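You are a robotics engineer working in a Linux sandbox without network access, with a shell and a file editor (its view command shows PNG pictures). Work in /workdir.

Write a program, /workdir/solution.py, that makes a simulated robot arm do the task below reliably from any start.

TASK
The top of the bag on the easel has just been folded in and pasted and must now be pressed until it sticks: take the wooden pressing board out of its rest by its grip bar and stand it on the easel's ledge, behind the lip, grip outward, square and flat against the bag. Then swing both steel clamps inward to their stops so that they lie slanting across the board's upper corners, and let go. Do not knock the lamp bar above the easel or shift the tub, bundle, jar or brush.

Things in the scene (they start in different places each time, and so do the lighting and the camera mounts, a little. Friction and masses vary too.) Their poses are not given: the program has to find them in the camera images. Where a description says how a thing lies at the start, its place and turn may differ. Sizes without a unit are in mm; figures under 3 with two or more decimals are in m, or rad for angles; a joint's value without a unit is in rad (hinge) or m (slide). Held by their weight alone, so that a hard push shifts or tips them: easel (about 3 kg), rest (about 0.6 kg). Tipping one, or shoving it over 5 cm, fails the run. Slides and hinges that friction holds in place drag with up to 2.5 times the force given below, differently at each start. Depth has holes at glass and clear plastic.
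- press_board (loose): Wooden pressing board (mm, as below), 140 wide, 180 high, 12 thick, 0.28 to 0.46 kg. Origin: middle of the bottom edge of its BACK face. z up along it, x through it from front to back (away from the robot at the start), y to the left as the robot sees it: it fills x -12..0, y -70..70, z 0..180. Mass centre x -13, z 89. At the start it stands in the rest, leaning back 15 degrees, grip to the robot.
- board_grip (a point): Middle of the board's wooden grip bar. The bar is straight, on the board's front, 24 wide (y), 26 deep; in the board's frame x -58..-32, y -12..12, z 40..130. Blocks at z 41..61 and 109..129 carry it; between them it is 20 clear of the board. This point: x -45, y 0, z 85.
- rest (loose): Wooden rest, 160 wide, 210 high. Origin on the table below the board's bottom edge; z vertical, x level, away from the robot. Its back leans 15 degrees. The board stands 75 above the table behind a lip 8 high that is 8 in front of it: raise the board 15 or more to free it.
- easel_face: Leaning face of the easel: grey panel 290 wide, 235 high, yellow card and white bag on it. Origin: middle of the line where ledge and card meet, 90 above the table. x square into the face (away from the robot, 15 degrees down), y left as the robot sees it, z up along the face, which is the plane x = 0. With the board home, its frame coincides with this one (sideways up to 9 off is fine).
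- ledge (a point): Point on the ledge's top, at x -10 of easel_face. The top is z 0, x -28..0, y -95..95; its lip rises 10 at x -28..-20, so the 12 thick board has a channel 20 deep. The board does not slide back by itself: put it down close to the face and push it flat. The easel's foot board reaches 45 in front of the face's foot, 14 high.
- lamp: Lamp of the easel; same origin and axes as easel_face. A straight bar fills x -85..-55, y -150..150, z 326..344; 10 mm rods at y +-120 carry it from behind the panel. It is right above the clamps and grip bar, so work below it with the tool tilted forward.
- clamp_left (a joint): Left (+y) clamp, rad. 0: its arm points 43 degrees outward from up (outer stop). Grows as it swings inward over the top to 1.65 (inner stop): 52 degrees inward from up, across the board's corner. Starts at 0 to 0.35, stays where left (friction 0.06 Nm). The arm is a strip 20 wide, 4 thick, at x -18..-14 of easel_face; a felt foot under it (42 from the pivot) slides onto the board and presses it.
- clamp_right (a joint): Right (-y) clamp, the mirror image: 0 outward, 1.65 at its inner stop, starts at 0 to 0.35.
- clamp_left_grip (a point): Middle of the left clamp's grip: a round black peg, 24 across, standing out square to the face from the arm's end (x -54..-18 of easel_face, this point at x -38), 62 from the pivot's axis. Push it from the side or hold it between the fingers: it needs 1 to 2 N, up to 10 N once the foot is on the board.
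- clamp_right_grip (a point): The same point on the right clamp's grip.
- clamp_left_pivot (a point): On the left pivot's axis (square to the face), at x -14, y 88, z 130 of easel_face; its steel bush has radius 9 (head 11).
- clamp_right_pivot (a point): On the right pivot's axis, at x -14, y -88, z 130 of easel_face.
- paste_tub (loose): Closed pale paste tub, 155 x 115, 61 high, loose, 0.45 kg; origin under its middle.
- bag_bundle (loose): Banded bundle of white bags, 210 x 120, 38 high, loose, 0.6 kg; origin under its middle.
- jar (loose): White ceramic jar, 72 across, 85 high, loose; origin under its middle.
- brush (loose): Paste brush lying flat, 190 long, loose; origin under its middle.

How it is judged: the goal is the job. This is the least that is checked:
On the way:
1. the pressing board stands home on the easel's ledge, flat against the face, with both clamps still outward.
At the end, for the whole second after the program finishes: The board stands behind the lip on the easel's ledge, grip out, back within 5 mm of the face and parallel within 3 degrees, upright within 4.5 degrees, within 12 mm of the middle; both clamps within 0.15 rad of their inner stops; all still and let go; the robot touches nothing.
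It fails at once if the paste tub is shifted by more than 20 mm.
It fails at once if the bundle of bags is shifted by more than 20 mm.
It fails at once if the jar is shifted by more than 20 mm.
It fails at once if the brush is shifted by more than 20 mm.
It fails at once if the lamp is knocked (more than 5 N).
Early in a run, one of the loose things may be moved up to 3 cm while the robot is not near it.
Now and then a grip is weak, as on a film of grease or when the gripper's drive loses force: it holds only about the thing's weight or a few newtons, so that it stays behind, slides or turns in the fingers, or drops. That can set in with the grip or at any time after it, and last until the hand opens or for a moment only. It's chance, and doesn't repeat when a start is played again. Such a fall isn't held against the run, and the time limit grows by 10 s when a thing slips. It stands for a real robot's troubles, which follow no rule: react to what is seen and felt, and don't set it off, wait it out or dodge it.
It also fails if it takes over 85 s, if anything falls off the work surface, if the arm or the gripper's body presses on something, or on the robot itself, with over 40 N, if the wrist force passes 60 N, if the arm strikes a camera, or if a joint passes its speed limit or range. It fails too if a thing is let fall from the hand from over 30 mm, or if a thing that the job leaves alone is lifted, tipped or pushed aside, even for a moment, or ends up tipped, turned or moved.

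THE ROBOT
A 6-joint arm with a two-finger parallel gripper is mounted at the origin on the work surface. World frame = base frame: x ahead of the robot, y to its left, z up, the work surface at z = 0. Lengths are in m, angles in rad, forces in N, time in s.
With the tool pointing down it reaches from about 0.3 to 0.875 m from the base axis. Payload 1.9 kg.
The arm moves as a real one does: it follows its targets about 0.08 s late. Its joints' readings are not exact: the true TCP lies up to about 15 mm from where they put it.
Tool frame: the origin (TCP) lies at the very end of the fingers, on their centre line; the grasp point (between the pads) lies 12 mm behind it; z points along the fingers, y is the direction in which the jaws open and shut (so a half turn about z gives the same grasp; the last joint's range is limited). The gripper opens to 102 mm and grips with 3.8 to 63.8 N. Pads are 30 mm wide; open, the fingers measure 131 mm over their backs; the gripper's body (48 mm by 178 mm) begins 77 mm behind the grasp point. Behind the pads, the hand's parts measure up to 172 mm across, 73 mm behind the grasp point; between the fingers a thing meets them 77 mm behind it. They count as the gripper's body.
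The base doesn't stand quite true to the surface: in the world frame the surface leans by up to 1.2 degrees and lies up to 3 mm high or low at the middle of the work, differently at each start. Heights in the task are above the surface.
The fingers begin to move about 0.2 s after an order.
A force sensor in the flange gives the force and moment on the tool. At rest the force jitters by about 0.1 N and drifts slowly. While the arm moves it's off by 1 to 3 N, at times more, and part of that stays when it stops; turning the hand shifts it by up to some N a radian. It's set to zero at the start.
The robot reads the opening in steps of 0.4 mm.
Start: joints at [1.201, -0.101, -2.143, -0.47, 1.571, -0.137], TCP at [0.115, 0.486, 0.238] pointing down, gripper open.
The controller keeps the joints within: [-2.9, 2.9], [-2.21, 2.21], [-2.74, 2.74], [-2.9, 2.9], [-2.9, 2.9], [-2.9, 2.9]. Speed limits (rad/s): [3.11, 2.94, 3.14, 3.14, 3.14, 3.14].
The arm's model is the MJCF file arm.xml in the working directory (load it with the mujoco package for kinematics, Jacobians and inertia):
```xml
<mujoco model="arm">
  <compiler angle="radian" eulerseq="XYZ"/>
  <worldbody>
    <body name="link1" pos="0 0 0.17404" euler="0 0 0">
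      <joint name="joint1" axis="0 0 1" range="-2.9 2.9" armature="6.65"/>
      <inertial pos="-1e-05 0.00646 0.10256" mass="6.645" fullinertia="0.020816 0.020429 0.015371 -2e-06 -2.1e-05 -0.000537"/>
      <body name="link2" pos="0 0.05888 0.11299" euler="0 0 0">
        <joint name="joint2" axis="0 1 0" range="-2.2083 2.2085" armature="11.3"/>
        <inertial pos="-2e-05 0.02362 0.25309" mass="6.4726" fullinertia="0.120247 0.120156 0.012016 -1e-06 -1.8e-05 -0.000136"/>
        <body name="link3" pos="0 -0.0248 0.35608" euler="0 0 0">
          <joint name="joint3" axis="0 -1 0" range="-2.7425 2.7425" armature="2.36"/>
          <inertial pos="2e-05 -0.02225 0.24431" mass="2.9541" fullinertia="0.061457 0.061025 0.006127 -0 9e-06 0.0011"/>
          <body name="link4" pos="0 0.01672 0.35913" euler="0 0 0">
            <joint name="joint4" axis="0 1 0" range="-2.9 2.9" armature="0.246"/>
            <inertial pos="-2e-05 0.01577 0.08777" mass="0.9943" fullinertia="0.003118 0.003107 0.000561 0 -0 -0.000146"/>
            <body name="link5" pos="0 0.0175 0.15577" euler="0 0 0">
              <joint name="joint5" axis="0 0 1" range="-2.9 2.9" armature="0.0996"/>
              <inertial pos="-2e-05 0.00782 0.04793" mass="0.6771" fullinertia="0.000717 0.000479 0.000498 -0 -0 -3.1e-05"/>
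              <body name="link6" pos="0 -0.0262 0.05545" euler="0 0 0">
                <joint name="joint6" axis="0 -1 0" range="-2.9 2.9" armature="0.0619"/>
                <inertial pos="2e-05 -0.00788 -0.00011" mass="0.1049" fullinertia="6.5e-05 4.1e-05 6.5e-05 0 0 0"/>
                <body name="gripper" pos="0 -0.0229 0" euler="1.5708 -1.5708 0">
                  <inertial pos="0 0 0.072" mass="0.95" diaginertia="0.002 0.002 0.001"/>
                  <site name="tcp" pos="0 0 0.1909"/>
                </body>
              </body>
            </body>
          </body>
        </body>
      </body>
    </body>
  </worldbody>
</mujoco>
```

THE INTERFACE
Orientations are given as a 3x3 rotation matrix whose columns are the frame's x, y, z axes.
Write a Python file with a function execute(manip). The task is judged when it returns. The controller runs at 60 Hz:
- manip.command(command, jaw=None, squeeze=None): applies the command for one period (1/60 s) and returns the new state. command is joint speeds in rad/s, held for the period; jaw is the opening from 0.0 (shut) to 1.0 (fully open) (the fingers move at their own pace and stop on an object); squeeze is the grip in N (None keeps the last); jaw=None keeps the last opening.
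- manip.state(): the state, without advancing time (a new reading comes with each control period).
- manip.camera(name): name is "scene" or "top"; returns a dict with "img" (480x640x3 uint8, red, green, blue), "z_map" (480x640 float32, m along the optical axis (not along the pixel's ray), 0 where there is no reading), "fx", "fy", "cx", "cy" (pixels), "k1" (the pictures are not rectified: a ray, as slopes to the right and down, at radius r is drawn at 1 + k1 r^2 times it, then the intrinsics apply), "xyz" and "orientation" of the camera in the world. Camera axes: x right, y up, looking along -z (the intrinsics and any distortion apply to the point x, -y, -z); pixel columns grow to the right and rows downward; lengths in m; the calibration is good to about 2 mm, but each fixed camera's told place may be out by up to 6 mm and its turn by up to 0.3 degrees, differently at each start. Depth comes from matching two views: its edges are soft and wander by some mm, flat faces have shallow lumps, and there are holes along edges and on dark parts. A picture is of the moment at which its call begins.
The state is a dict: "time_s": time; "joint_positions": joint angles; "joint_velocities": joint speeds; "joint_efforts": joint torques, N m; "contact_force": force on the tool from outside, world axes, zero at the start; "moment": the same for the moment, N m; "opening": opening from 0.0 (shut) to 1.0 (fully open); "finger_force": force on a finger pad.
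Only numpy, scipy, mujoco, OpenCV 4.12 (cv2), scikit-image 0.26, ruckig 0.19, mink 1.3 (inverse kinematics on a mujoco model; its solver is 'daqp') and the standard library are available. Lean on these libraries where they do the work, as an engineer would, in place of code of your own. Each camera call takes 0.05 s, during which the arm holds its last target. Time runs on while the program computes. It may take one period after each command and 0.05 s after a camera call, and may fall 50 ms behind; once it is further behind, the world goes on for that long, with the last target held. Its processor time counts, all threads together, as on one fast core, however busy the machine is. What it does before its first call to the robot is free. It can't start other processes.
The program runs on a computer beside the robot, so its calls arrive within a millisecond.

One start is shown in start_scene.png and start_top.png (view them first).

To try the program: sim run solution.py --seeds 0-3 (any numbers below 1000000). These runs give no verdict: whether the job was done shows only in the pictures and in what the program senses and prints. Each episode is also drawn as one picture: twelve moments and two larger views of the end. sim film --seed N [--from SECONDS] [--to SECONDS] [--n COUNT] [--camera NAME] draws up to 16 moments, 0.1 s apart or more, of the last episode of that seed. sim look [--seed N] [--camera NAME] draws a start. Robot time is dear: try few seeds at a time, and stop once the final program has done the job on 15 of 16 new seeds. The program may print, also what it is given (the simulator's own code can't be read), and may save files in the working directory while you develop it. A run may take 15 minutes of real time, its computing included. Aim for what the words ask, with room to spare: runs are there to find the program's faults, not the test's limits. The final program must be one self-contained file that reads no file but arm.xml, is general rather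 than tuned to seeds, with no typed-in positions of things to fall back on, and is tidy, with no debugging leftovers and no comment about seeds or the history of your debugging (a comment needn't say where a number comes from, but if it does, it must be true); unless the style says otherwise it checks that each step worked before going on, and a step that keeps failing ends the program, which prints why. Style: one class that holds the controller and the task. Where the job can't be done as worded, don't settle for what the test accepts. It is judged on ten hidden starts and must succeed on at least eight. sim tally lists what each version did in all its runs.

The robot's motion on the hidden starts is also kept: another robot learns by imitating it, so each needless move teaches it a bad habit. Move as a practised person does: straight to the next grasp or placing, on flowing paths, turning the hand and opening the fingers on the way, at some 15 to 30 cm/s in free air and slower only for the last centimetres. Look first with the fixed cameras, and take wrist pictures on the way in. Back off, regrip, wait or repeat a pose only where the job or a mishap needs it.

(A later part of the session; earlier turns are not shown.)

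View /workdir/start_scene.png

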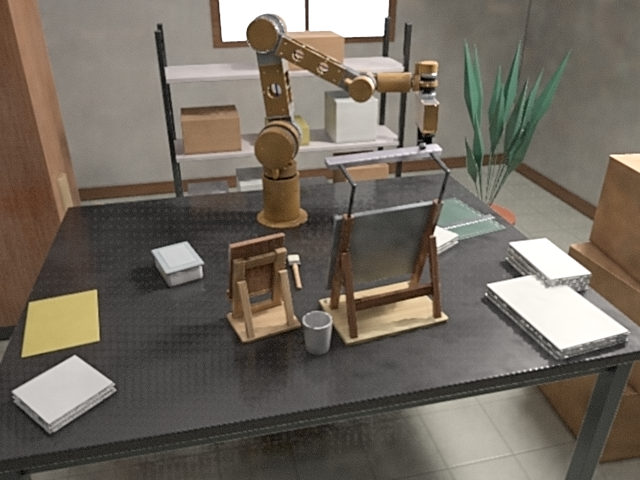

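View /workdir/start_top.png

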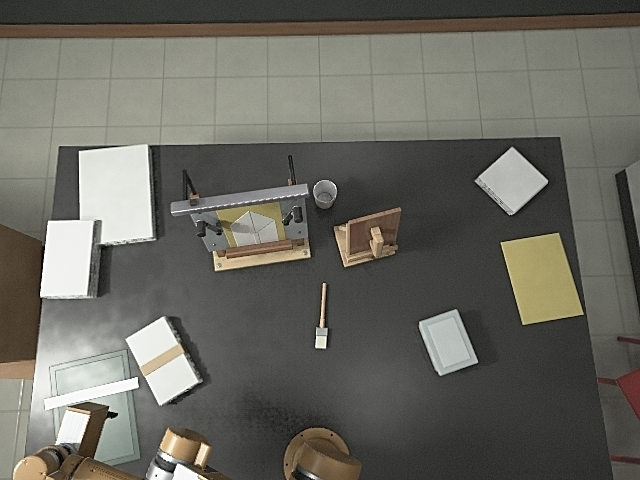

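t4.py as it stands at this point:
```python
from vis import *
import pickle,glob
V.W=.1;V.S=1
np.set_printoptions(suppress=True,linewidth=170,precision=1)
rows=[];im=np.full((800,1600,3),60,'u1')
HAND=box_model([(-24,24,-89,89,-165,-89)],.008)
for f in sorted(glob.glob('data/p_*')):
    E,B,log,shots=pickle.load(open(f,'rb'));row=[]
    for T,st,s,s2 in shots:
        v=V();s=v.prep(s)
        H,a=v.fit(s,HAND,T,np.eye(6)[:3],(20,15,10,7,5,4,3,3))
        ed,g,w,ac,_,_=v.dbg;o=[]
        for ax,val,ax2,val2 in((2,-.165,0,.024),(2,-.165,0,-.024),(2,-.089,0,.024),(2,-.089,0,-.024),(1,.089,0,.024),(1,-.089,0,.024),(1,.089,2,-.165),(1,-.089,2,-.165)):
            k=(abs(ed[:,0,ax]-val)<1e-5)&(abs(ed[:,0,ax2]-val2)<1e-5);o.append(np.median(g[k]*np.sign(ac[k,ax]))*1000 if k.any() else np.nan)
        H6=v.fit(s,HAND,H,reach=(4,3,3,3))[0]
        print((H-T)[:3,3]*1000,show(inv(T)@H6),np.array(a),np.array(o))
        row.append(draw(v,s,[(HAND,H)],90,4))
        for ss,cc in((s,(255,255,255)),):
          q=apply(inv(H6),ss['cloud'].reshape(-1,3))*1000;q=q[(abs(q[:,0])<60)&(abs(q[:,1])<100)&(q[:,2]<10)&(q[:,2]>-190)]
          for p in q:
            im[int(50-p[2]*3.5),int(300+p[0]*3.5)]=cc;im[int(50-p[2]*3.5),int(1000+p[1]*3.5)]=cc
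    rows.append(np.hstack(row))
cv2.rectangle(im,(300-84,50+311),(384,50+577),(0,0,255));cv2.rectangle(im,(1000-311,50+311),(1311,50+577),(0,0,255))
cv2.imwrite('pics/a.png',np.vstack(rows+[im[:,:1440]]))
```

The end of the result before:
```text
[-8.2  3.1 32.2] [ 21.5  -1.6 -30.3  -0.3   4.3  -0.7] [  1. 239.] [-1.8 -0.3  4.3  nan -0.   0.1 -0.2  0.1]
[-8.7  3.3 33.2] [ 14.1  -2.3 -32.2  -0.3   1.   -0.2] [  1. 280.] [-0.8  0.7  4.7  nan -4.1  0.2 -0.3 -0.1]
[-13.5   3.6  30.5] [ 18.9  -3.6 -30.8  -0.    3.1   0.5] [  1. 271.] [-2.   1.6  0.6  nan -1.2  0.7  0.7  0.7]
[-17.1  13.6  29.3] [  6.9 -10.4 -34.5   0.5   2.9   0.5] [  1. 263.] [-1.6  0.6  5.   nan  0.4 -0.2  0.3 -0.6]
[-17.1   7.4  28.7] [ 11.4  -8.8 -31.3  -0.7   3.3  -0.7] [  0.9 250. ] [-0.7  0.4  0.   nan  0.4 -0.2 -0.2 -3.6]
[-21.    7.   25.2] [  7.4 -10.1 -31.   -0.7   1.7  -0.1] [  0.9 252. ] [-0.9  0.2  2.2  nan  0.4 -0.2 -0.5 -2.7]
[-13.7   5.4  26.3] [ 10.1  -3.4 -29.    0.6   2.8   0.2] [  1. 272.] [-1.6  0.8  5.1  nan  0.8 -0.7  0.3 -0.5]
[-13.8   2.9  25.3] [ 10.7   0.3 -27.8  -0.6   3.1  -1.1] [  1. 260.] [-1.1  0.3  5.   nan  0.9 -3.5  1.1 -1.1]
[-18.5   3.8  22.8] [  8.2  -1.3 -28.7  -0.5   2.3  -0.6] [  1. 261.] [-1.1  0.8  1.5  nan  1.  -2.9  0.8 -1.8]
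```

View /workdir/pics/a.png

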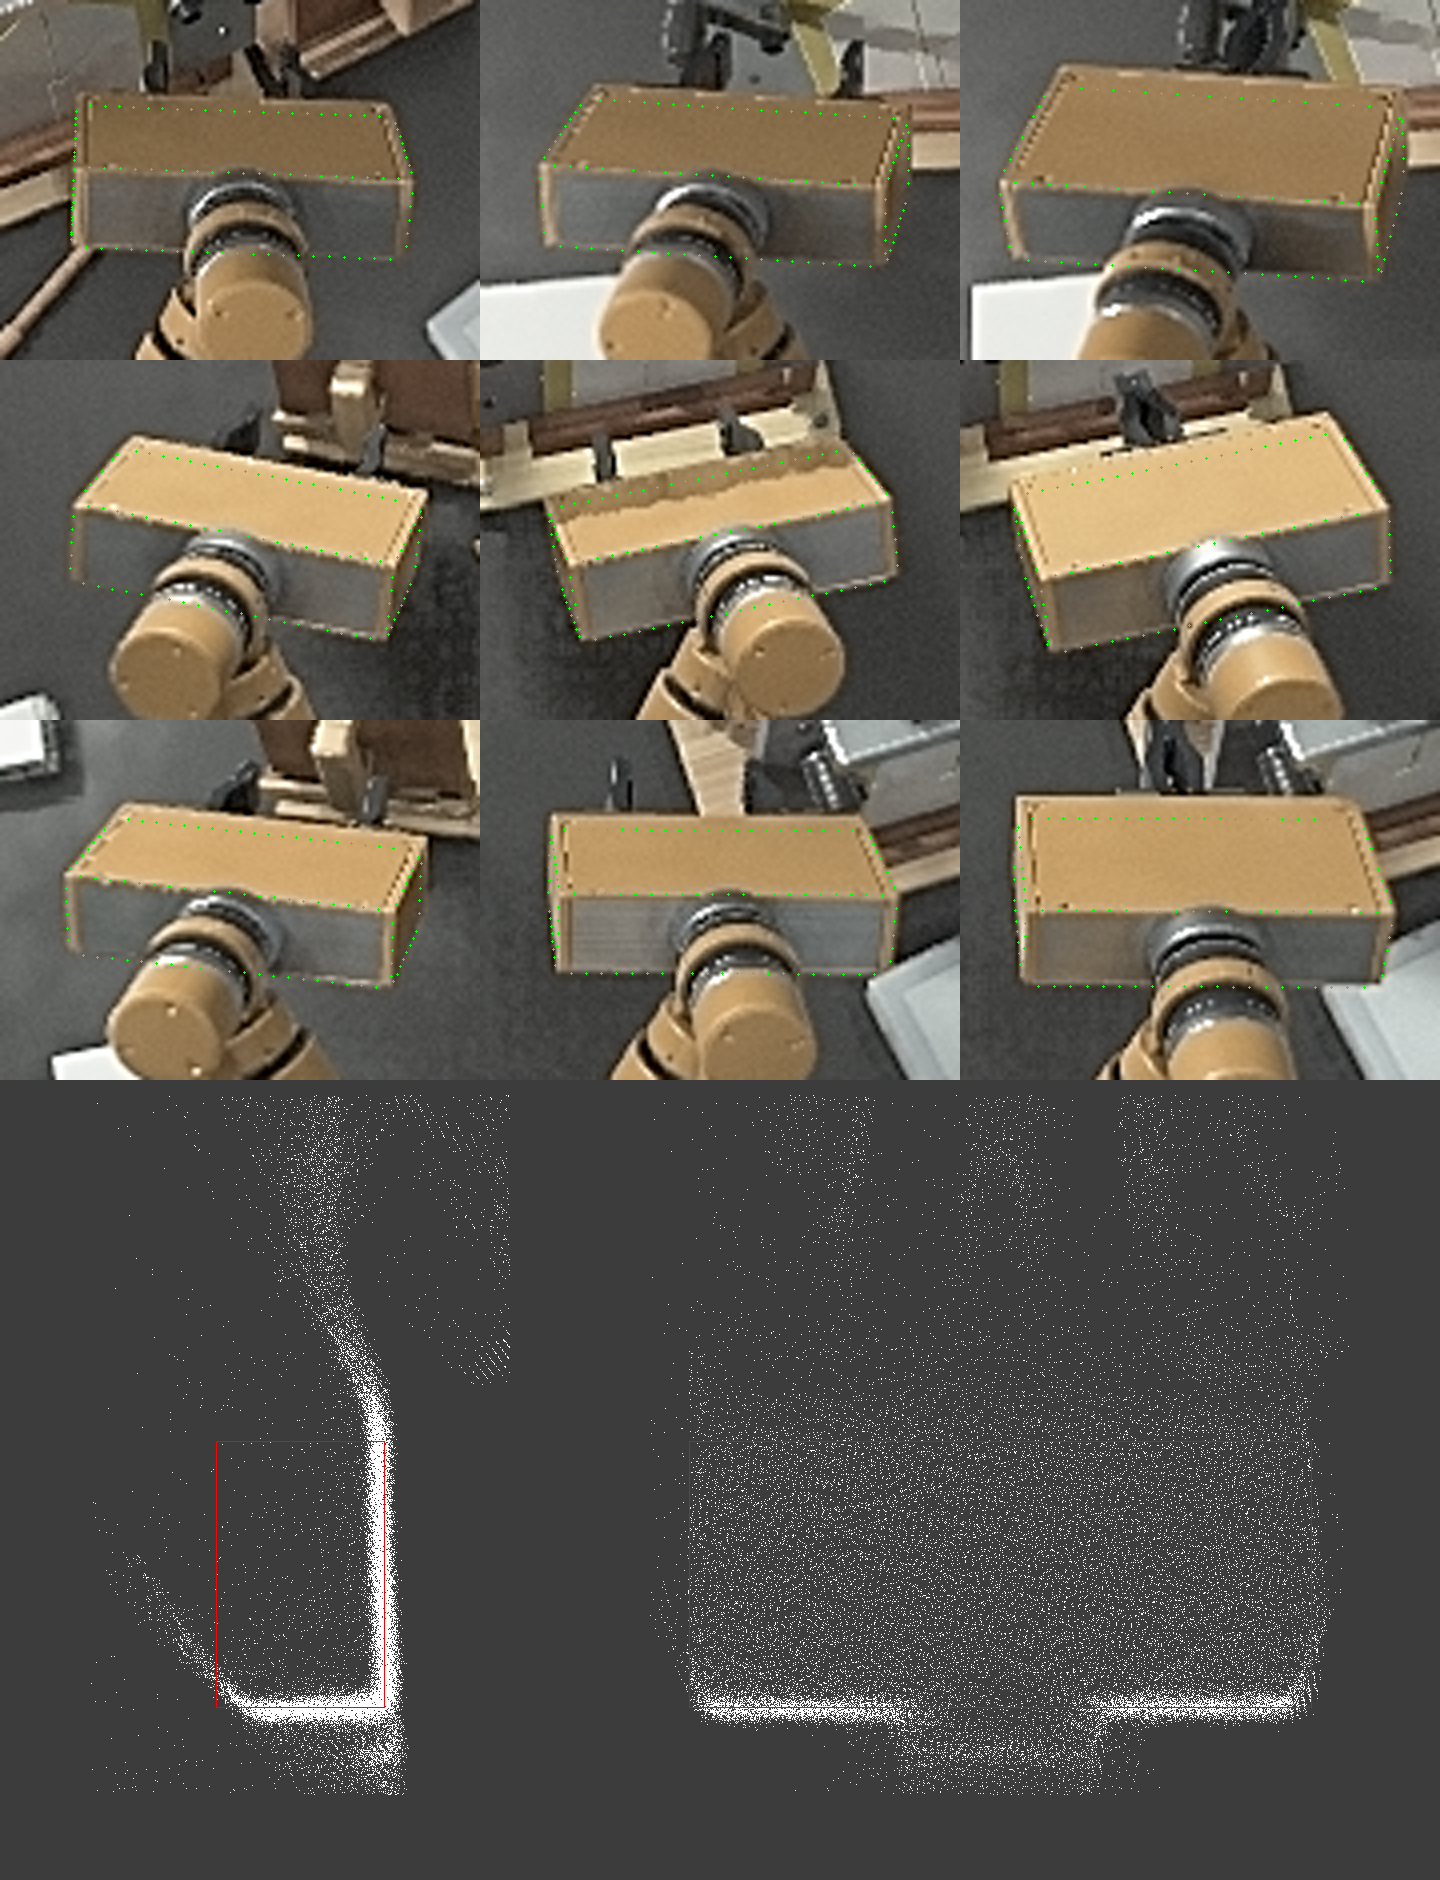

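```bash
cd /workdir; sed -i 's/-165,-89)/-190,-89)/; s/-\.165/-.190/g' t4.py; python t4.py
```

View /workdir/pics/a.png

```text
[ 5.1  2.5 12. ] [11.9 -0.3 -6.8 -0.   0.4 -0.9] [  1. 292.] [-1.5  0.5 -1.   nan -0.1  0.6 -0.4 -0.1]
[ 4.4  2.8 12.9] [ 8.6 -4.3 -8.2 -0.2 -1.   0.4] [  1. 334.] [-1.1  1.8 -1.4  nan -3.8  0.3 -0.   0.6]
[ 2.5  3.8 13.8] [11.5 -4.8 -8.   0.2  0.1  0.8] [  1. 319.] [-0.3  2.4 -1.1  nan -2.8  1.  -1.1  2.7]
[-4.5 11.   9.1] [ -2.  -13.5 -11.7   0.4  -0.5   1.4] [  0.9 306. ] [-0.6  1.3 -0.9  nan  0.3 -0.5  1.   0.5]
[-3.6  9.6  8.5] [ 3.6 -7.6 -8.2 -0.8  0.2 -1. ] [  0.9 301. ] [-0.4  0.6 -0.7  nan  0.4 -0.4 -0.6 -2.4]
[-4.   9.7  7.4] [ 5.  -9.4 -6.6 -0.5  0.6 -0.4] [  0.9 305. ] [-0.7  0.2  0.5  nan  0.3 -0.3 -0.7 -2.8]
[-0.4  3.2  6.1] [ 3.  -4.7 -5.5  0.4  0.1  0.6] [  1. 326.] [-1.   1.  -0.5  nan  0.8 -1.   0.6 -0.3]
[-0.7  1.2  5.2] [ 0.7  1.3 -4.8 -0.5 -0.7 -1.1] [  0.9 323. ] [-0.1  1.6 -1.4  nan  0.5 -1.3  0.2 -1.5]
[-2.   2.   5.9] [ 1.6  0.7 -6.  -0.5 -0.4 -1.1] [  0.9 313. ] [ 0.1  1.8 -1.7  nan  0.7 -1.2 -0.4 -2.4]
```

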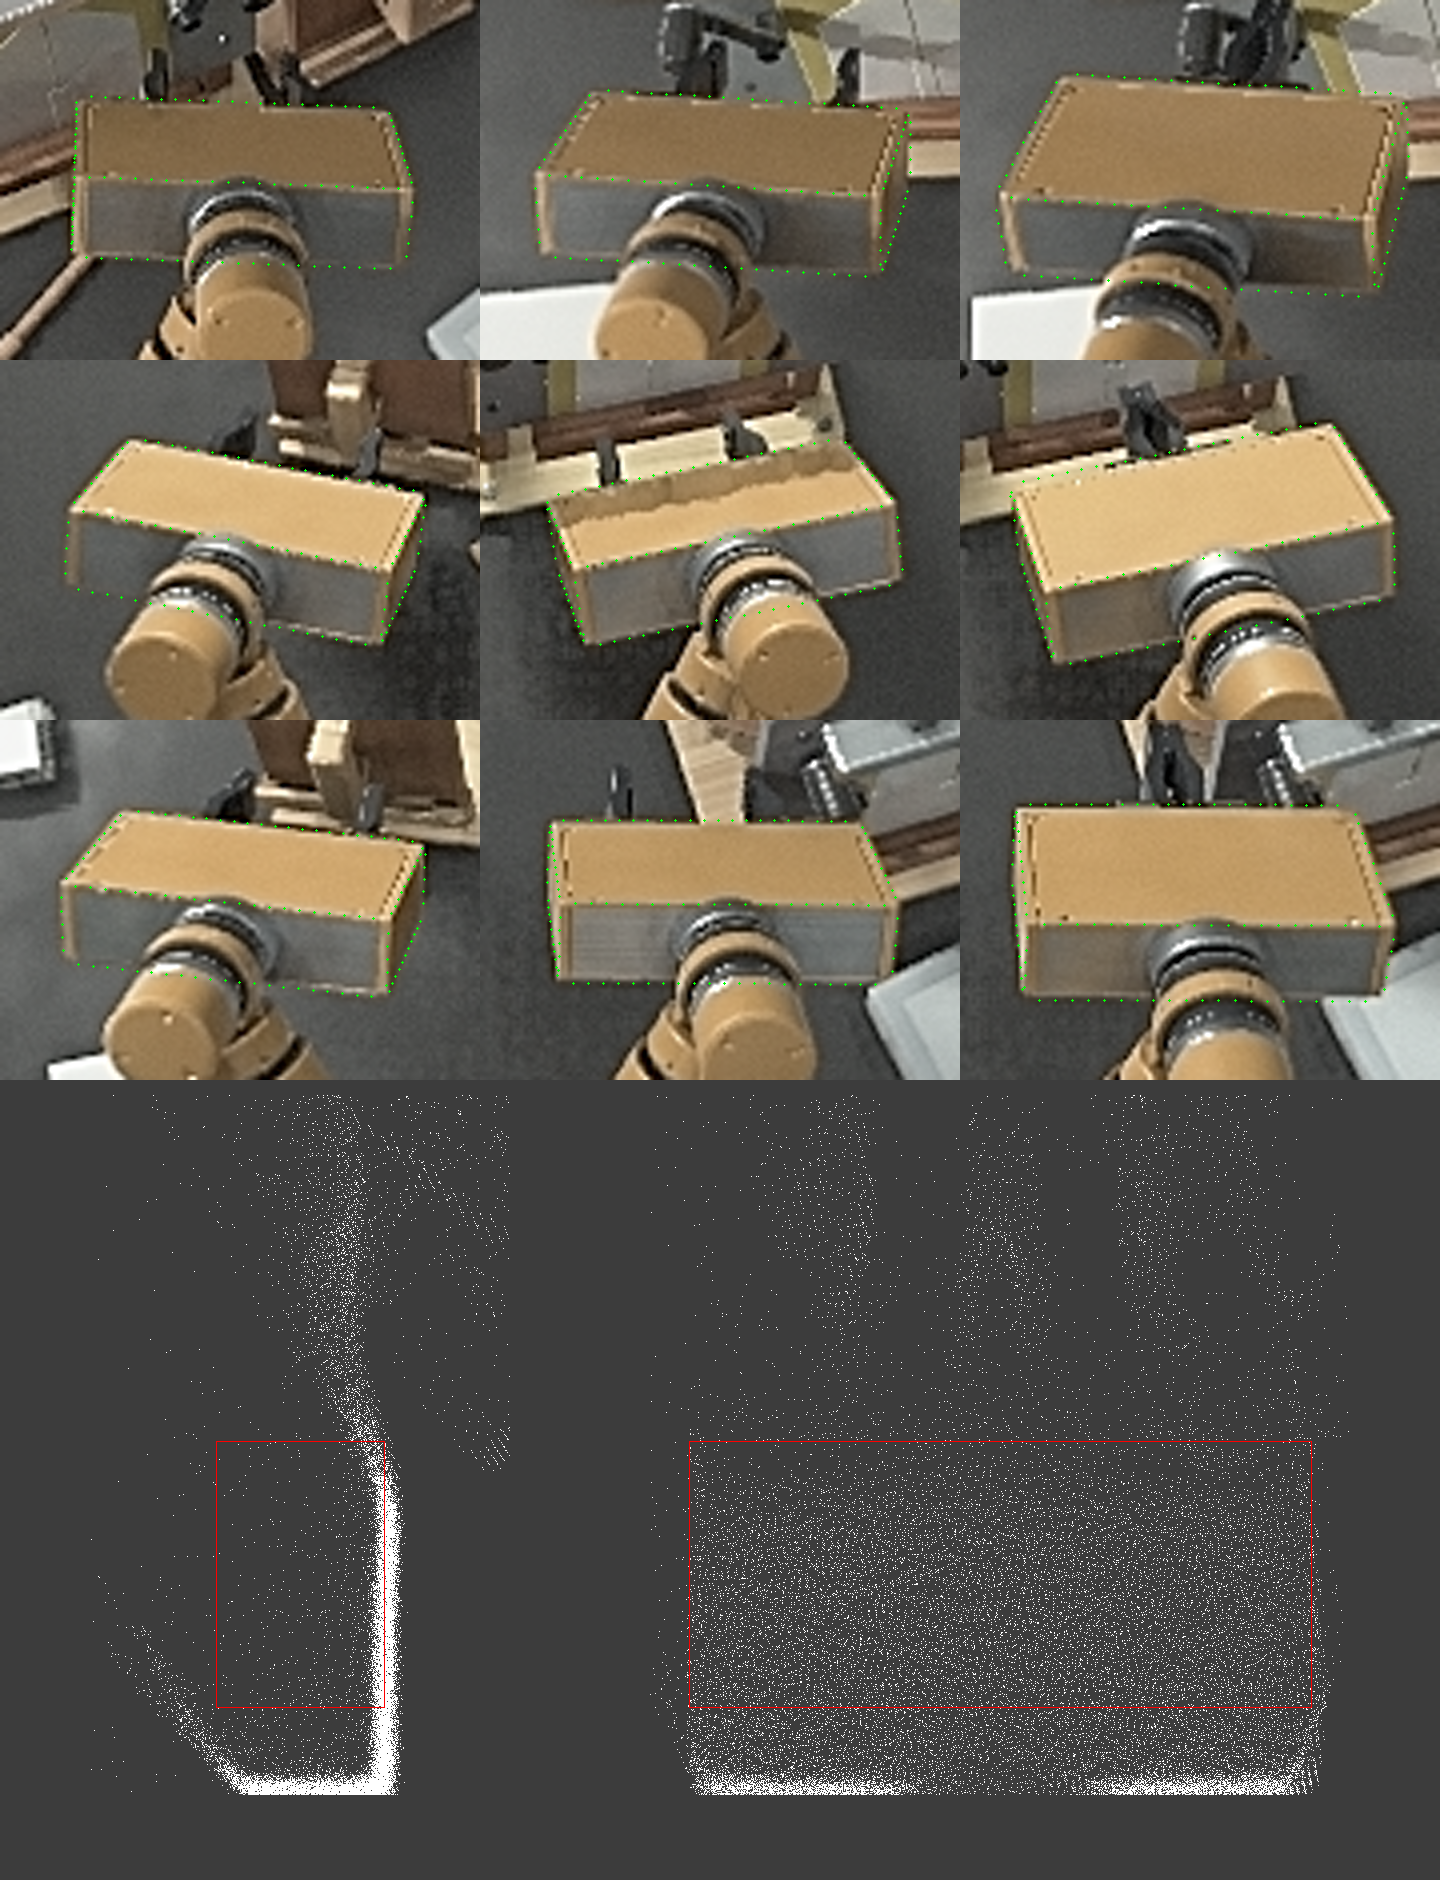

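```bash
cd /workdir; cat > solution.py <<'E'
"""Stand the pressing board on the easel and swing both clamps across it.

Everything is planned in the frame of the top camera's pictures. The gripper's body is
found in those pictures too, which tells how far off the arm's own readings are.
"""
import itertools

import cv2
import mink
import mujoco
import numpy as np
import ruckig
from numpy.linalg import inv, norm
from scipy.interpolate import BSpline
from scipy.spatial.transform import Rotation

MM = 1e-3
DEG = np.pi / 180
DT = 1 / 60
JAW_RANGE = 102 * MM
LEAN = 15 * DEG
GRIP_TILT = 45 * DEG     # of the tool, from square to the board
PUSH_TILT = 30 * DEG     # of the tool, from square to the face
CLAMP_OUT = 43 * DEG     # of a clamp's arm from upright, at its outer stop
CLAMP_STOP = 1.65
FREE_SPEED = 0.28

# Directions (3 of shift, 3 of turn, in the thing's own frame) in which a fit may move a model.
ANY = np.eye(6)
SHIFT = ANY[:3]
STANDING = np.vstack([SHIFT, [0, 0, 0, -np.sin(LEAN), 0, np.cos(LEAN)]])
PINCHED = np.vstack([STANDING, ANY[4]])


def frame(xyz=(0, 0, 0), turn=(0, 0, 0)):
    """4x4 pose from a place in mm and a rotation vector."""
    T = np.eye(4)
    T[:3, :3] = Rotation.from_rotvec(np.array(turn, float)).as_matrix()
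    T[:3, 3] = np.array(xyz) * MM
    return T


def apply(T, points):
    return np.asarray(points) @ T[:3, :3].T + T[:3, 3]


def rotvec(T):
    return Rotation.from_matrix(T[:3, :3]).as_rotvec()


def box_model(boxes, step):
    """Face samples (point, normal) and edge samples (point, direction) of boxes given in mm."""
    bounds = np.array(boxes, float).reshape(-1, 3, 2) * MM
    faces, edges = [], []
    for box in bounds:
        inset = np.minimum(8 * MM, (box[:, 1] - box[:, 0]) / 2)
        ticks = [np.linspace(lo + d, hi - d, 1 + int((hi - lo - 2 * d) / (step * MM)))
                 for (lo, hi), d in zip(box, inset)]
        for a, axis in enumerate(np.eye(3)):
            b, c = (a + 1) % 3, (a + 2) % 3
            if min(inset[b], inset[c]) >= 8 * MM:
                for side, u, v in itertools.product((0, 1), ticks[b], ticks[c]):
                    faces.append([np.roll([box[a, side], u, v], a), (2 * side - 1) * axis])
            for t, u, v in itertools.product(ticks[a], box[b], box[c]):
                edges.append([np.roll([t, u, v], a), axis])
    return dict(bounds=bounds, faces=np.array(faces), edges=np.array(edges))


BOARD = box_model([(-12, 0, -70, 70, 0, 180), (-58, -32, -12, 12, 40, 130),
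                   (-32, -12, -11, 11, 41, 61), (-32, -12, -11, 11, 109, 129)], 7)
EASEL = box_model([(0.5, 10, -145, 145, 0, 235), (0, 0.5, -80, 80, 0, 200), (-28, 0, -95, 95, -12, 0),
                   (-28, -20, -95, 95, 0, 10), (-85, -55, -150, 150, 326, 344)], 10)
HAND = box_model([(-24, 24, -89, 89, -190, -89)], 7)


class Failure(Exception):
    """The job cannot go on."""


class BoardPresser:
    def __init__(self, manip):
        self.manip = manip
        model = mujoco.MjModel.from_xml_path("arm.xml")
        self.arm = mink.Configuration(model)
        self.tcp_task = mink.FrameTask("tcp", "site", position_cost=1.0, orientation_cost=0.1)
        self.limits = [mink.ConfigurationLimit(model, min_distance_from_limits=0.03)]
        self.offset = np.zeros(3)    # the hand as seen, less the hand as the joints tell it
        self.zero = np.zeros(3)      # force reading with nothing touched
        self.jaw, self.squeeze = None, None
        self.rays = None
        self.state = manip.state()
        self.target = np.array(self.state["joint_positions"])
        self.force = np.array(self.state["contact_force"])

    # ------------------------------------------------------------------ arm

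    def hand_at(self, joints):
        self.arm.update(joints)
        T = self.arm.get_transform_frame_to_world("tcp", "site").as_matrix()
        T[:3, 3] += self.offset
        return T

    @property
    def hand(self):
        """Where the hand has been sent."""
        return self.hand_at(self.target)

    def solve(self, pose, joints, steps=2):
        pose = pose.copy()
        pose[:3, 3] -= self.offset
        self.arm.update(joints)
        self.tcp_task.set_target(mink.SE3.from_matrix(pose))
        for _ in range(steps):
            speeds = mink.solve_ik(self.arm, [self.tcp_task], 1.0, "daqp", damping=1e-6, limits=self.limits)
            self.arm.integrate_inplace(speeds / max(1, np.abs(speeds).max() / 0.4), 1.0)
        return self.arm.q

    def tick(self, pose=None):
        """One control period, towards a hand pose or holding still."""
        speeds = np.zeros(6) if pose is None else (self.solve(pose, self.target) - self.target) / DT
        speeds /= max(1, np.abs(speeds).max() / 2.2)
        self.target = self.target + speeds * DT
        self.state = self.manip.command(speeds, self.jaw, self.squeeze)
        self.force += 0.4 * (self.state["contact_force"] - self.force)

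    def felt(self, T):
        """Force with which the hand pushes, along the axes of frame T."""
        return (self.zero - self.force) @ T[:3, :3]

    @property
    def gap(self):
        return self.state["opening"] * JAW_RANGE

    def set_jaw(self, gap_mm, squeeze=None):
        self.jaw, self.squeeze = gap_mm * MM / JAW_RANGE, squeeze

    def glide(self, poses, speed=FREE_SPEED, end_speed=0.0, stop=None):
        """Move along a smooth curve that rounds off the given poses and ends on the last.

        Brakes and returns False as soon as stop(), asked every period, is true.
        """
        start = self.hand
        control = np.array([np.r_[T[:3, 3], rotvec(T @ inv(start))] for T in [start, *poses]])
        degree = min(2, len(poses))
        knots = np.r_[[0] * degree, np.linspace(0, 1, len(control) - degree + 1), [1] * degree]
        curve = BSpline(knots, control, degree)
        u = np.linspace(0, 1, 300)
        length = np.r_[0, np.cumsum(norm(np.diff(curve(u), axis=0) * np.repeat([1, 0.2], 3), axis=1))]
        timing, now, then = ruckig.Ruckig(1, DT), ruckig.InputParameter(1), ruckig.OutputParameter(1)
        now.target_position, now.target_velocity = [length[-1]], [end_speed]
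        now.max_velocity, now.max_acceleration, now.max_jerk = [speed], [0.7], [5.0]
        whole, result = True, ruckig.Result.Working
        while result == ruckig.Result.Working:
            result = timing.update(now, then)
            then.pass_to_input(now)
            point = curve(np.interp(then.new_position[0], length, u))
            pose = frame(point[:3] / MM, point[3:])
            pose[:3, :3] = pose[:3, :3] @ start[:3, :3]
            self.tick(pose)
            if whole and stop and stop():
                whole = False
                now.control_interface = ruckig.ControlInterface.Velocity
                now.target_velocity, now.max_acceleration, now.max_jerk = [0.0], [2.0], [40.0]
        return whole

    def press(self, T, forces, reach_mm, speed=0.015, dwell=0.0):
        """Yield along T's axes until the hand pushes with the wanted forces (None: hold that axis).

        The largest force decides the end; returns False if it is not met within reach.
        """
        active = np.array([f is not None for f in forces])
        wanted = np.array([f or 0.0 for f in forces])
        main = np.abs(wanted).argmax()
        pose, travel, met = self.hand, np.zeros(3), 0.0
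        for _ in range(round((2 + 2 * reach_mm * MM / speed) / DT)):
            felt = self.felt(T)
            step = np.clip((wanted - felt) * active * speed / abs(wanted[main]), -speed, speed) * DT
            travel += step
            pose[:3, 3] += T[:3, :3] @ step
            self.tick(pose)
            met += DT * (felt[main] / wanted[main] > 0.75)
            if met > dwell + DT:
                return True
            if np.abs(travel).max() > reach_mm * MM:
                break
        return False

    # --------------------------------------------------------------- vision

    def look(self):
        """Take a top picture and note where the joints put the hand at that moment."""
        self.state = self.manip.state()
        shot = self.shot = self.manip.camera("top")
        if self.rays is None:
            row, col = np.mgrid[:480, :640].astype(np.float32)
            x, y = (col - shot["cx"]) / shot["fx"], (row - shot["cy"]) / shot["fy"]
            swell = 1
            for _ in range(3):
                swell = 1 + shot["k1"] * (x * x + y * y) / swell ** 2
            self.rays = (np.dstack([x / swell, -y / swell, -np.ones_like(x)])
                         @ shot["orientation"].T).astype(np.float32)
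        self.depth = np.where(shot["z_map"] > 0, shot["z_map"], np.nan)
        self.cloud = self.rays * self.depth[..., None] + shot["xyz"].astype(np.float32)
        self.colour = cv2.sqrt(shot["img"].astype(np.float32))

    def project(self, points):
        """Pixel coordinates and depths of points."""
        shot = self.shot
        local = (points - shot["xyz"]) @ shot["orientation"]
        slope = local[..., :2] * [1, -1] / -local[..., 2:]
        slope = slope * (1 + shot["k1"] * (slope ** 2).sum(-1, keepdims=True))
        return slope * [shot["fx"], shot["fy"]] + [shot["cx"], shot["cy"]], -local[..., 2]

    def probe(self, points):
        """For points: the surface point seen in their pixel, and how much nearer that is."""
        pixel, depth = self.project(points)
        col, row = np.moveaxis(np.clip(np.rint(pixel).astype(int), 0, [639, 479]), -1, 0)
        return self.cloud[row, col], depth - self.depth[row, col]

    def facing(self, model, part, T):
        """The model's samples that the model itself does not hide from the camera."""
        samples = model[part]
        ray = apply(inv(T), self.shot["xyz"]) - samples[:, 0]
        low, high = model["bounds"][:, :, :1] + 0.1 * MM, model["bounds"][:, :, 1:] - 0.1 * MM
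        a, b = (low - samples[:, 0].T) / ray.T, (high - samples[:, 0].T) / ray.T
        enter, leave = np.minimum(a, b).max(1), np.maximum(a, b).min(1)
        return samples[~((leave > enter) & (leave > 0)).any(0)]

    def face_terms(self, faces, T, reach):
        """Points, normals, distances to the measured surface and weights, for a model's faces."""
        seen, nearer = self.probe(apply(T, faces[:, 0]))
        ok = np.abs(nearer) < 3 * reach + 8 * MM
        points, normals = faces[ok, 0], faces[ok, 1]
        gap = ((apply(inv(T), seen[ok]) - points) * normals).sum(1)
        return points, normals, gap, 0.07 / (1 + (gap / (reach + 2 * MM)) ** 2)

    def edge_terms(self, edges, T, reach):
        """The same for a model's edges and the nearest strong colour edge across each."""
        points = edges[:, 0]
        sight = points - apply(inv(T), self.shot["xyz"])
        across = np.cross(edges[:, 1], sight / norm(sight, axis=1, keepdims=True))
        sine = norm(across, axis=1)
        across /= sine[:, None]
        pixel = self.project(apply(T, points))[0]
        per_metre = (self.project(apply(T, points + across * MM))[0] - pixel) / MM
        steps = np.linspace(-1, 1, 25) * (reach + 3 * MM)
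        strips = (pixel[:, None] + per_metre[:, None] * steps[:, None]).astype(np.float32)
        colours = cv2.remap(self.colour, strips, None, cv2.INTER_CUBIC)
        contrast = norm(np.diff(colours, axis=1), axis=2) * MM / (steps[1] - steps[0])
        steps = (steps[1:] + steps[:-1]) / 2
        best = (contrast * np.exp(-0.5 * (steps / (reach + MM)) ** 2)).argmax(1)
        peak = contrast ** 2 * (np.abs(steps - steps[best, None]) < 2.2 * MM)
        gap = peak @ steps / (peak.sum(1) + 1e-9)
        hidden = self.probe(apply(T, points))[1] > 3 * reach + 15 * MM
        strength = np.minimum(contrast[np.arange(len(best)), best], 1) ** 2
        return points, across, gap, strength * sine * ~hidden / (1 + (2 * gap / reach) ** 2)

    def fit(self, model, T, free, reaches_mm=(10, 7, 5, 4, 3, 3)):
        """Pull a model onto the picture. Returns its pose and the share of it the depths confirm."""
        faces, edges = self.facing(model, "faces", T), self.facing(model, "edges", T)
        for reach in np.array(reaches_mm) * MM:
            terms = zip(self.face_terms(faces, T, reach), self.edge_terms(edges, T, reach))
            points, normals, gap, weight = map(np.concatenate, terms)
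            A = np.hstack([normals, np.cross(points, normals)]) @ free.T
            step = np.linalg.solve(A.T * weight @ A + 1e-4 * np.eye(len(free)), A.T * weight @ gap) @ free
            T = T @ frame(step[:3] / MM, step[3:])
        return T, np.mean(np.abs(self.probe(apply(T, faces[:, 0]))[1]) < 10 * MM)

    def find_table(self):
        points = self.cloud[::5, ::5].reshape(-1, 3).astype(float)
        points = points[(norm(points[:, :2] - [0.5, 0], axis=1) < 0.45) & (np.abs(points[:, 2]) < 0.03)]
        A = np.c_[points[:, :2], np.ones(len(points))]
        keep = np.ones(len(points), bool)
        for band in np.array([12, 7, 5, 4]) * MM:
            plane = np.linalg.lstsq(A[keep], points[keep, 2], rcond=None)[0]
            keep = np.abs(points[:, 2] - A @ plane) < band
        self.table = frame((0, 0, plane[2] / MM), (plane[1], -plane[0], 0))

    def find_standing(self, model, band, length, origin_mm):
        """Find a leaning thing by its top: a bar of known length within a band of height."""
        normal = self.table[:3, 2]
        height = self.cloud @ normal.astype(np.float32) - self.table[:3, 3] @ normal
        mask = ((height > band[0]) & (height < band[1])).astype(np.uint8)
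        _, labels, stats, _ = cv2.connectedComponentsWithStats(mask)
        found = [(None, 0.0)]
        for k in np.flatnonzero(stats[1:, cv2.CC_STAT_AREA] > 120) + 1:
            xy = apply(inv(self.table), self.cloud[labels == k])[:, :2]
            axes = np.linalg.eigh(np.cov(xy.T))[1].T
            lo, hi = np.percentile(xy @ axes.T, [1, 99], axis=0)
            if hi[0] - lo[0] < 0.06 and abs(hi[1] - lo[1] - length) < 0.025:
                centre = (lo + hi) / 2 @ axes
                away = axes[0] * np.sign(axes[0] @ centre)
                below = self.table @ frame((*centre / MM, 0), (0, 0, np.arctan2(away[1], away[0])))
                found.append(self.fit(model, below @ frame(origin_mm, (0, LEAN, 0)), STANDING))
        return max(found, key=lambda pair: pair[1])

    def find_easel(self):
        return self.find_standing(EASEL, (0.42, 0.46), 0.295, (-20, 0, 90))

    def find_board_in_rest(self):
        return self.find_standing(BOARD, (0.225, 0.27), 0.135, (-36, 0, 75))

    def find_hand(self, reaches_mm=(6, 4, 3, 3)):
        told = self.hand_at(self.state["joint_positions"])
        seen, share = self.fit(HAND, told, SHIFT, reaches_mm)
        if share > 0.5:
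            self.offset = self.offset + (seen - told)[:3, 3]
        return share > 0.5

    @staticmethod
    def clamp_frame(side, angle):
        """In the easel's frame: at the foot of the peg, z along the clamp's arm. side is +1 for left."""
        return frame((0, 88 * side, 130), (side * (angle - CLAMP_OUT), 0, 0)) @ frame((0, 0, 62))

    def clamp_angle(self, side):
        """The clamp's angle, from the points that stand out from the face around the peg's circle."""
        col, row = self.project(apply(self.easel, [-0.038, 0.088 * side, 0.17]))[0].astype(int)
        points = apply(inv(self.easel), self.cloud[row - 35:row + 35, col - 45:col + 45].reshape(-1, 3)) / MM
        inward, up = 88 - side * points[:, 1], points[:, 2] - 130
        angles = np.arctan2(inward, up) + CLAMP_OUT
        on_peg = ((np.abs(points[:, 0] + 42) < 13) & (np.abs(np.hypot(inward, up) - 64) < 16)
                  & (angles > -0.35) & (angles < CLAMP_STOP + 0.35))
        if on_peg.sum() < 10:
            return None
        angle = np.median(angles[on_peg])
        for _ in range(3):
            # The camera sees the peg's upper side, so its middle lies lower than the points.
            near = on_peg & (np.abs(angles - angle) < 0.35)
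            if near.any():
                angle = np.arctan2(inward[near].mean(), up[near].mean() - 7) + CLAMP_OUT
        return angle

    # ----------------------------------------------------------------- task

    @staticmethod
    def tool(xyz, tilt):
        """Tool pose in an upright thing's frame: jaws along y, pointing along x and tilted down."""
        return frame(xyz, (0, np.pi / 2 + tilt, 0)) @ frame(turn=(0, 0, np.pi))

    def grip_pose(self, back_mm=0):
        """The tool in the board's frame, backed off from the grasp along its own axis."""
        return self.tool((-45, 0, 85), GRIP_TILT) @ frame((0, 0, 12 - back_mm))

    def swing_to(self, goal):
        """Way to a pose, on an arc about the base that keeps inside the easel and the rest."""
        start = self.hand
        a, b = (np.arctan2(T[1, 3], T[0, 3]) for T in (start, goal))
        way = []
        for share in ((1 / 3, 2 / 3) if abs(b - a) > 1 else (0.5,)):
            via = frame(turn=share * rotvec(goal @ inv(start))) @ start
            bearing = a + share * (b - a)
            via[:3, 3] = 0.47 * np.cos(bearing), 0.47 * np.sin(bearing), 0.26
            way.append(via)
        return way + [goal]

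    def survey(self):
        for _ in range(3):
            self.look()
            self.find_table()
            (self.easel, easel_share), (self.board, board_share) = self.find_easel(), self.find_board_in_rest()
            if min(easel_share, board_share) > 0.5:
                return
        raise Failure("the easel or the board is not to be seen")

    def take_board(self):
        self.set_jaw(60)
        self.glide(self.swing_to(self.board @ self.grip_pose(95)))
        self.look()
        if not self.find_hand((20, 15, 10, 7, 5, 4, 3)):
            raise Failure("the hand is not to be seen")
        self.board, share = self.find_board_in_rest()
        self.glide([self.board @ self.grip_pose(45), self.board @ self.grip_pose()], 0.15)
        self.set_jaw(0, 60)
        for _ in range(90):
            self.tick()
            if self.state["finger_force"] > 40:
                break
        self.held = inv(self.hand) @ self.board

    def hand_for(self, board):
        return board @ inv(self.held)

    def carry_board(self):
        front = self.easel @ frame((-72, 0, 24))
        way = [self.board @ frame((-2, 0, 30)), self.board @ frame((-60, 0, 34))]
        side = np.sign(apply(inv(self.easel), self.board[:3, 3])[1])
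        way += [self.easel @ frame((-80, side * 200, 24)), front]
        self.glide([self.hand_for(T) for T in way], 0.25)
        self.look()
        self.find_hand()
        easel, share = self.find_easel()
        self.easel = easel
        hand = self.hand_at(self.state["joint_positions"])
        board, share = self.fit(BOARD, hand @ self.held, PINCHED)
        self.held = inv(hand) @ board

    def seat_board(self):
        def heel_at(x):
            return self.hand_for(self.easel @ frame((x, 0, 20), (0, -1.5 * DEG, 0)))
        self.glide([heel_at(-40), heel_at(-5)], 0.15, end_speed=0.015)
        self.zero = self.force.copy()
        self.press(self.easel, (4, None, None), 20)
        self.press(self.easel, (2, None, -6), 35, speed=0.025)
        self.set_jaw(0, 10)
        self.press(self.easel, (6, None, -3), 12, dwell=0.3)
        self.set_jaw(45)
        while self.gap < 32 * MM:
            self.tick()

    def pusher(self, side, angle, x=-33, behind=0):
        """Pose of the shut fingers with their back against the peg's outer side."""
        peg = self.clamp_frame(side, angle)[:3, 3] / MM
        roll = 0.6 * side * (angle - CLAMP_OUT)
        return self.easel @ frame(peg, (roll, 0, 0)) @ self.tool((x, side * (21 + behind), -5), PUSH_TILT)

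    def run(self):
        self.survey()
        self.take_board()
        self.carry_board()
        self.seat_board()
        way = [self.hand @ frame((0, 0, -70))]
        for side in (1, -1):
            def shut():
                if apply(inv(self.easel), self.hand[:3, 3])[0] < -0.062:
                    self.set_jaw(0, 30)
            self.glide(way + [self.pusher(side, 0, -82, 10)], stop=shut)
            self.look()
            self.find_hand()
            self.fit(BOARD, self.easel, ANY)
            self.clamp_angle(1), self.clamp_angle(-1)
            self.zero = self.force.copy()
            arc = [self.pusher(side, a) for a in np.linspace(0.1, CLAMP_STOP, 9)]
            self.glide([self.pusher(side, 0, -33, 12)] + arc, 0.09, stop=lambda: norm(self.felt(self.easel)) > 16)
            way = [self.pusher(side, CLAMP_STOP, -38, 8), self.pusher(side, CLAMP_STOP, -88, 8)]
        self.glide(way)
        self.look()
        self.clamp_angle(1), self.clamp_angle(-1)
        self.fit(BOARD, self.easel, ANY)


def execute(manip):
    try:
        BoardPresser(manip).run()
    except Failure as why:
        print(f"Stopped: {why}.")
E
cat > dev.py <<'E'
import sys,pickle,time,importlib;sys.path.insert(0,'/workdir')
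import solution as S
from solution import *
np.set_printoptions(suppress=True,linewidth=170,precision=1)
def show(T): return None if T is None else np.r_[T[:3,3]*1000,rotvec(T)/DEG].round(1)
class Dev(BoardPresser):
    def __init__(s,m):
        s.log=[];s.shots=[];s.tag='';super().__init__(m)
    def p(s,*a):print('%.2f'%s.manip.state()['time_s'],*a)
    def tick(s,pose=None):
        super().tick(pose);s.log.append((s.tag,s.state,s.target,s.offset,s.zero,getattr(s,'easel',None)))
    def look(s):
        super().look();s.shots.append((s.shot,s.state,[]))
    def fit(s,m,T,*a,**k):
        r=super().fit(m,T,*a,**k);n='B' if m is BOARD else 'E' if m is EASEL else 'H'
        s.shots[-1][2].append((n,r[0]))
        s.p(' fit',n,show(r[0])[:3],'moved',show(inv(T)@r[0]),round(r[1],2));return r
    def find_hand(s,*a):
        r=super().find_hand(*a);s.p(' offset',s.offset*1000);return r
    def clamp_angle(s,side):
        r=super().clamp_angle(side);s.p(' clamp',side,r and round(r,2));return r
    def glide(s,*a,**k):
        s.tag='glide%d'%len(s.log);r=super().glide(*a,**k);s.p('glide',r,'gap %.1f'%(s.gap*1000),'ff %.1f'%s.state['finger_force'],s.felt(s.easel));s.tag='';return r
    def press(s,*a,**k):
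        s.tag='press%d'%len(s.log);r=super().press(*a,**k);s.p('press',a[1],r,s.felt(s.easel),show(inv(s.easel)@s.hand_at(s.state['joint_positions'])@s.held));s.tag='';return r
def execute(manip,cls=Dev):
    d=cls(manip)
    try:d.run()
    except Failure as e:print('FAIL',e)
    finally:
        q=np.array([l[2] for l in d.log]);print('qmin',q.min(0).round(2).tolist(),'qmax',q.max(0).round(2).tolist())
        pickle.dump((d.log,d.shots),open('/workdir/data/r_%d.pkl'%time.time_ns(),'wb'))
E
sim run dev.py --seeds 1
```

```text
seed 1: ran (22.27 s, 0.05 s of it while the program computed)
  peaks (forces smoothed over 0.04 s; joint_speed as a share of its limit): {'wrist_N': 21.84, 'joint_speed': 0.36}
  printed:
    0.05  fit E [ 605.1 -122.3   87.6] moved [ 0.2 -1.4 -3.3  0.  -0.  -0.1] 0.73
    0.05  fit B [585.1 170.1  75.7] moved [ 0.5 -1.5 -1.3 -0.3 -0.   1.1] 0.9
    0.05  fit B [ 48.6 -15.4 132.6] moved [-1.3 -3.6 47.8  0.5 -0.  -1.7] 0.07
    2.77 glide True gap 59.8 ff 0.0 [ 9.2 -3.8  5.6]
    2.82  fit H [522.  193.7 252.8] moved [ -1.2  -9.2 -11.9  -0.   -0.   -0. ] 0.71
    2.82  offset [-4.6 10.5  9.8]
    2.82  fit B [585.1 170.1  75.3] moved [ 0.5 -2.2 -1.7 -0.3  0.   1. ] 0.9
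    3.90 glide True gap 59.8 ff 0.0 [ 9.1 -3.8  5.7]
    6.40 glide True gap 23.7 ff 59.8 [ 7.5 -0.8  7.9]
    6.45  fit H [ 531.2 -136.9  212. ] moved [-0.2  1.4  3.1  0.   0.   0. ] 0.7
    6.45  offset [-3.   9.3  7. ]
    6.45  fit E [ 628.1 -132.3   86.8] moved [ 0.8 -1.7 -3.6 -0.  -0.   0.1] 0.62
    6.45  fit B [ 543.  -134.8  124.1] moved [-1.  -0.2 -4.7 -0.   0.8  0.2] 0.72
    7.35 glide True gap 23.7 ff 59.8 [ 7.1 -0.7  8.1]
    7.83 press (4, None, None) True [ 6.6 -0.2 -2.2] [ 0.5 -0.8 20.8 -0.1 -1.5 -0. ]
    8.97 press (2, None, -6) True [ 8.3 -0.2 -5.6] [ 0.5 -0.6 -0.6 -0.1 -1.7 -0. ]
    10.45 press (6, None, -3) True [ 7.9 -1.4 -3.6] [ 7.  -0.1  1.1 -0.  -1.5 -0. ]
    12.07 glide True gap 0.4 ff 0.0 [ 0.2  0.1 -3.8]
    12.12  fit H [566.6  16.1 263. ] moved [-0.2 -0.4 -1.7 -0.  -0.   0. ] 0.8
    12.12  offset [-4.5  9.7  7.9]
    12.12  fit B [ 625.7 -131.    92.1] moved [-3.5  1.7  4.6  1.4 -0.4 -1.7] 0.61
    12.12  clamp 1 0.04
    12.12  clamp -1 0.27
    15.33 glide False gap 0.4 ff 9.8 [  6.5 -14.7  -9.2]
    16.82 glide True gap 0.4 ff 0.0 [ 0.5 -1.   4.7]
    16.87  fit H [ 619.9 -293.   260.3] moved [ 0.9 -0.8  1.   0.  -0.   0. ] 0.78
    16.87  offset [-3.2 10.5  8.1]
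    16.87  fit B [ 629.4 -133.9   87.5] moved [ 0.8 -1.8  1.   0.3 -0.9 -1.8] 0.58
    16.87  clamp 1 1.63
    16.87  clamp -1 0.18
    20.13 glide True gap 0.4 ff 0.6 [ 0.5  0.3 -6.3]
    20.87 glide True gap 0.4 ff 0.0 [ 0.1  0.8 -4.6]
    20.92  clamp 1 1.63
    20.92  clamp -1 1.7
    20.92  fit B [ 628.7 -132.8   90. ] moved [-0.3 -0.6  3.3  0.6 -1.  -1.5] 0.51
    qmin [-0.8, -0.3, -2.57, -2.15, 1.31, -0.95] qmax [1.2, 0.61, -1.85, -0.47, 2.36, 0.49]
seed 1 drawn, picture: /workdir/pics/film_12_1.png
1 run
```

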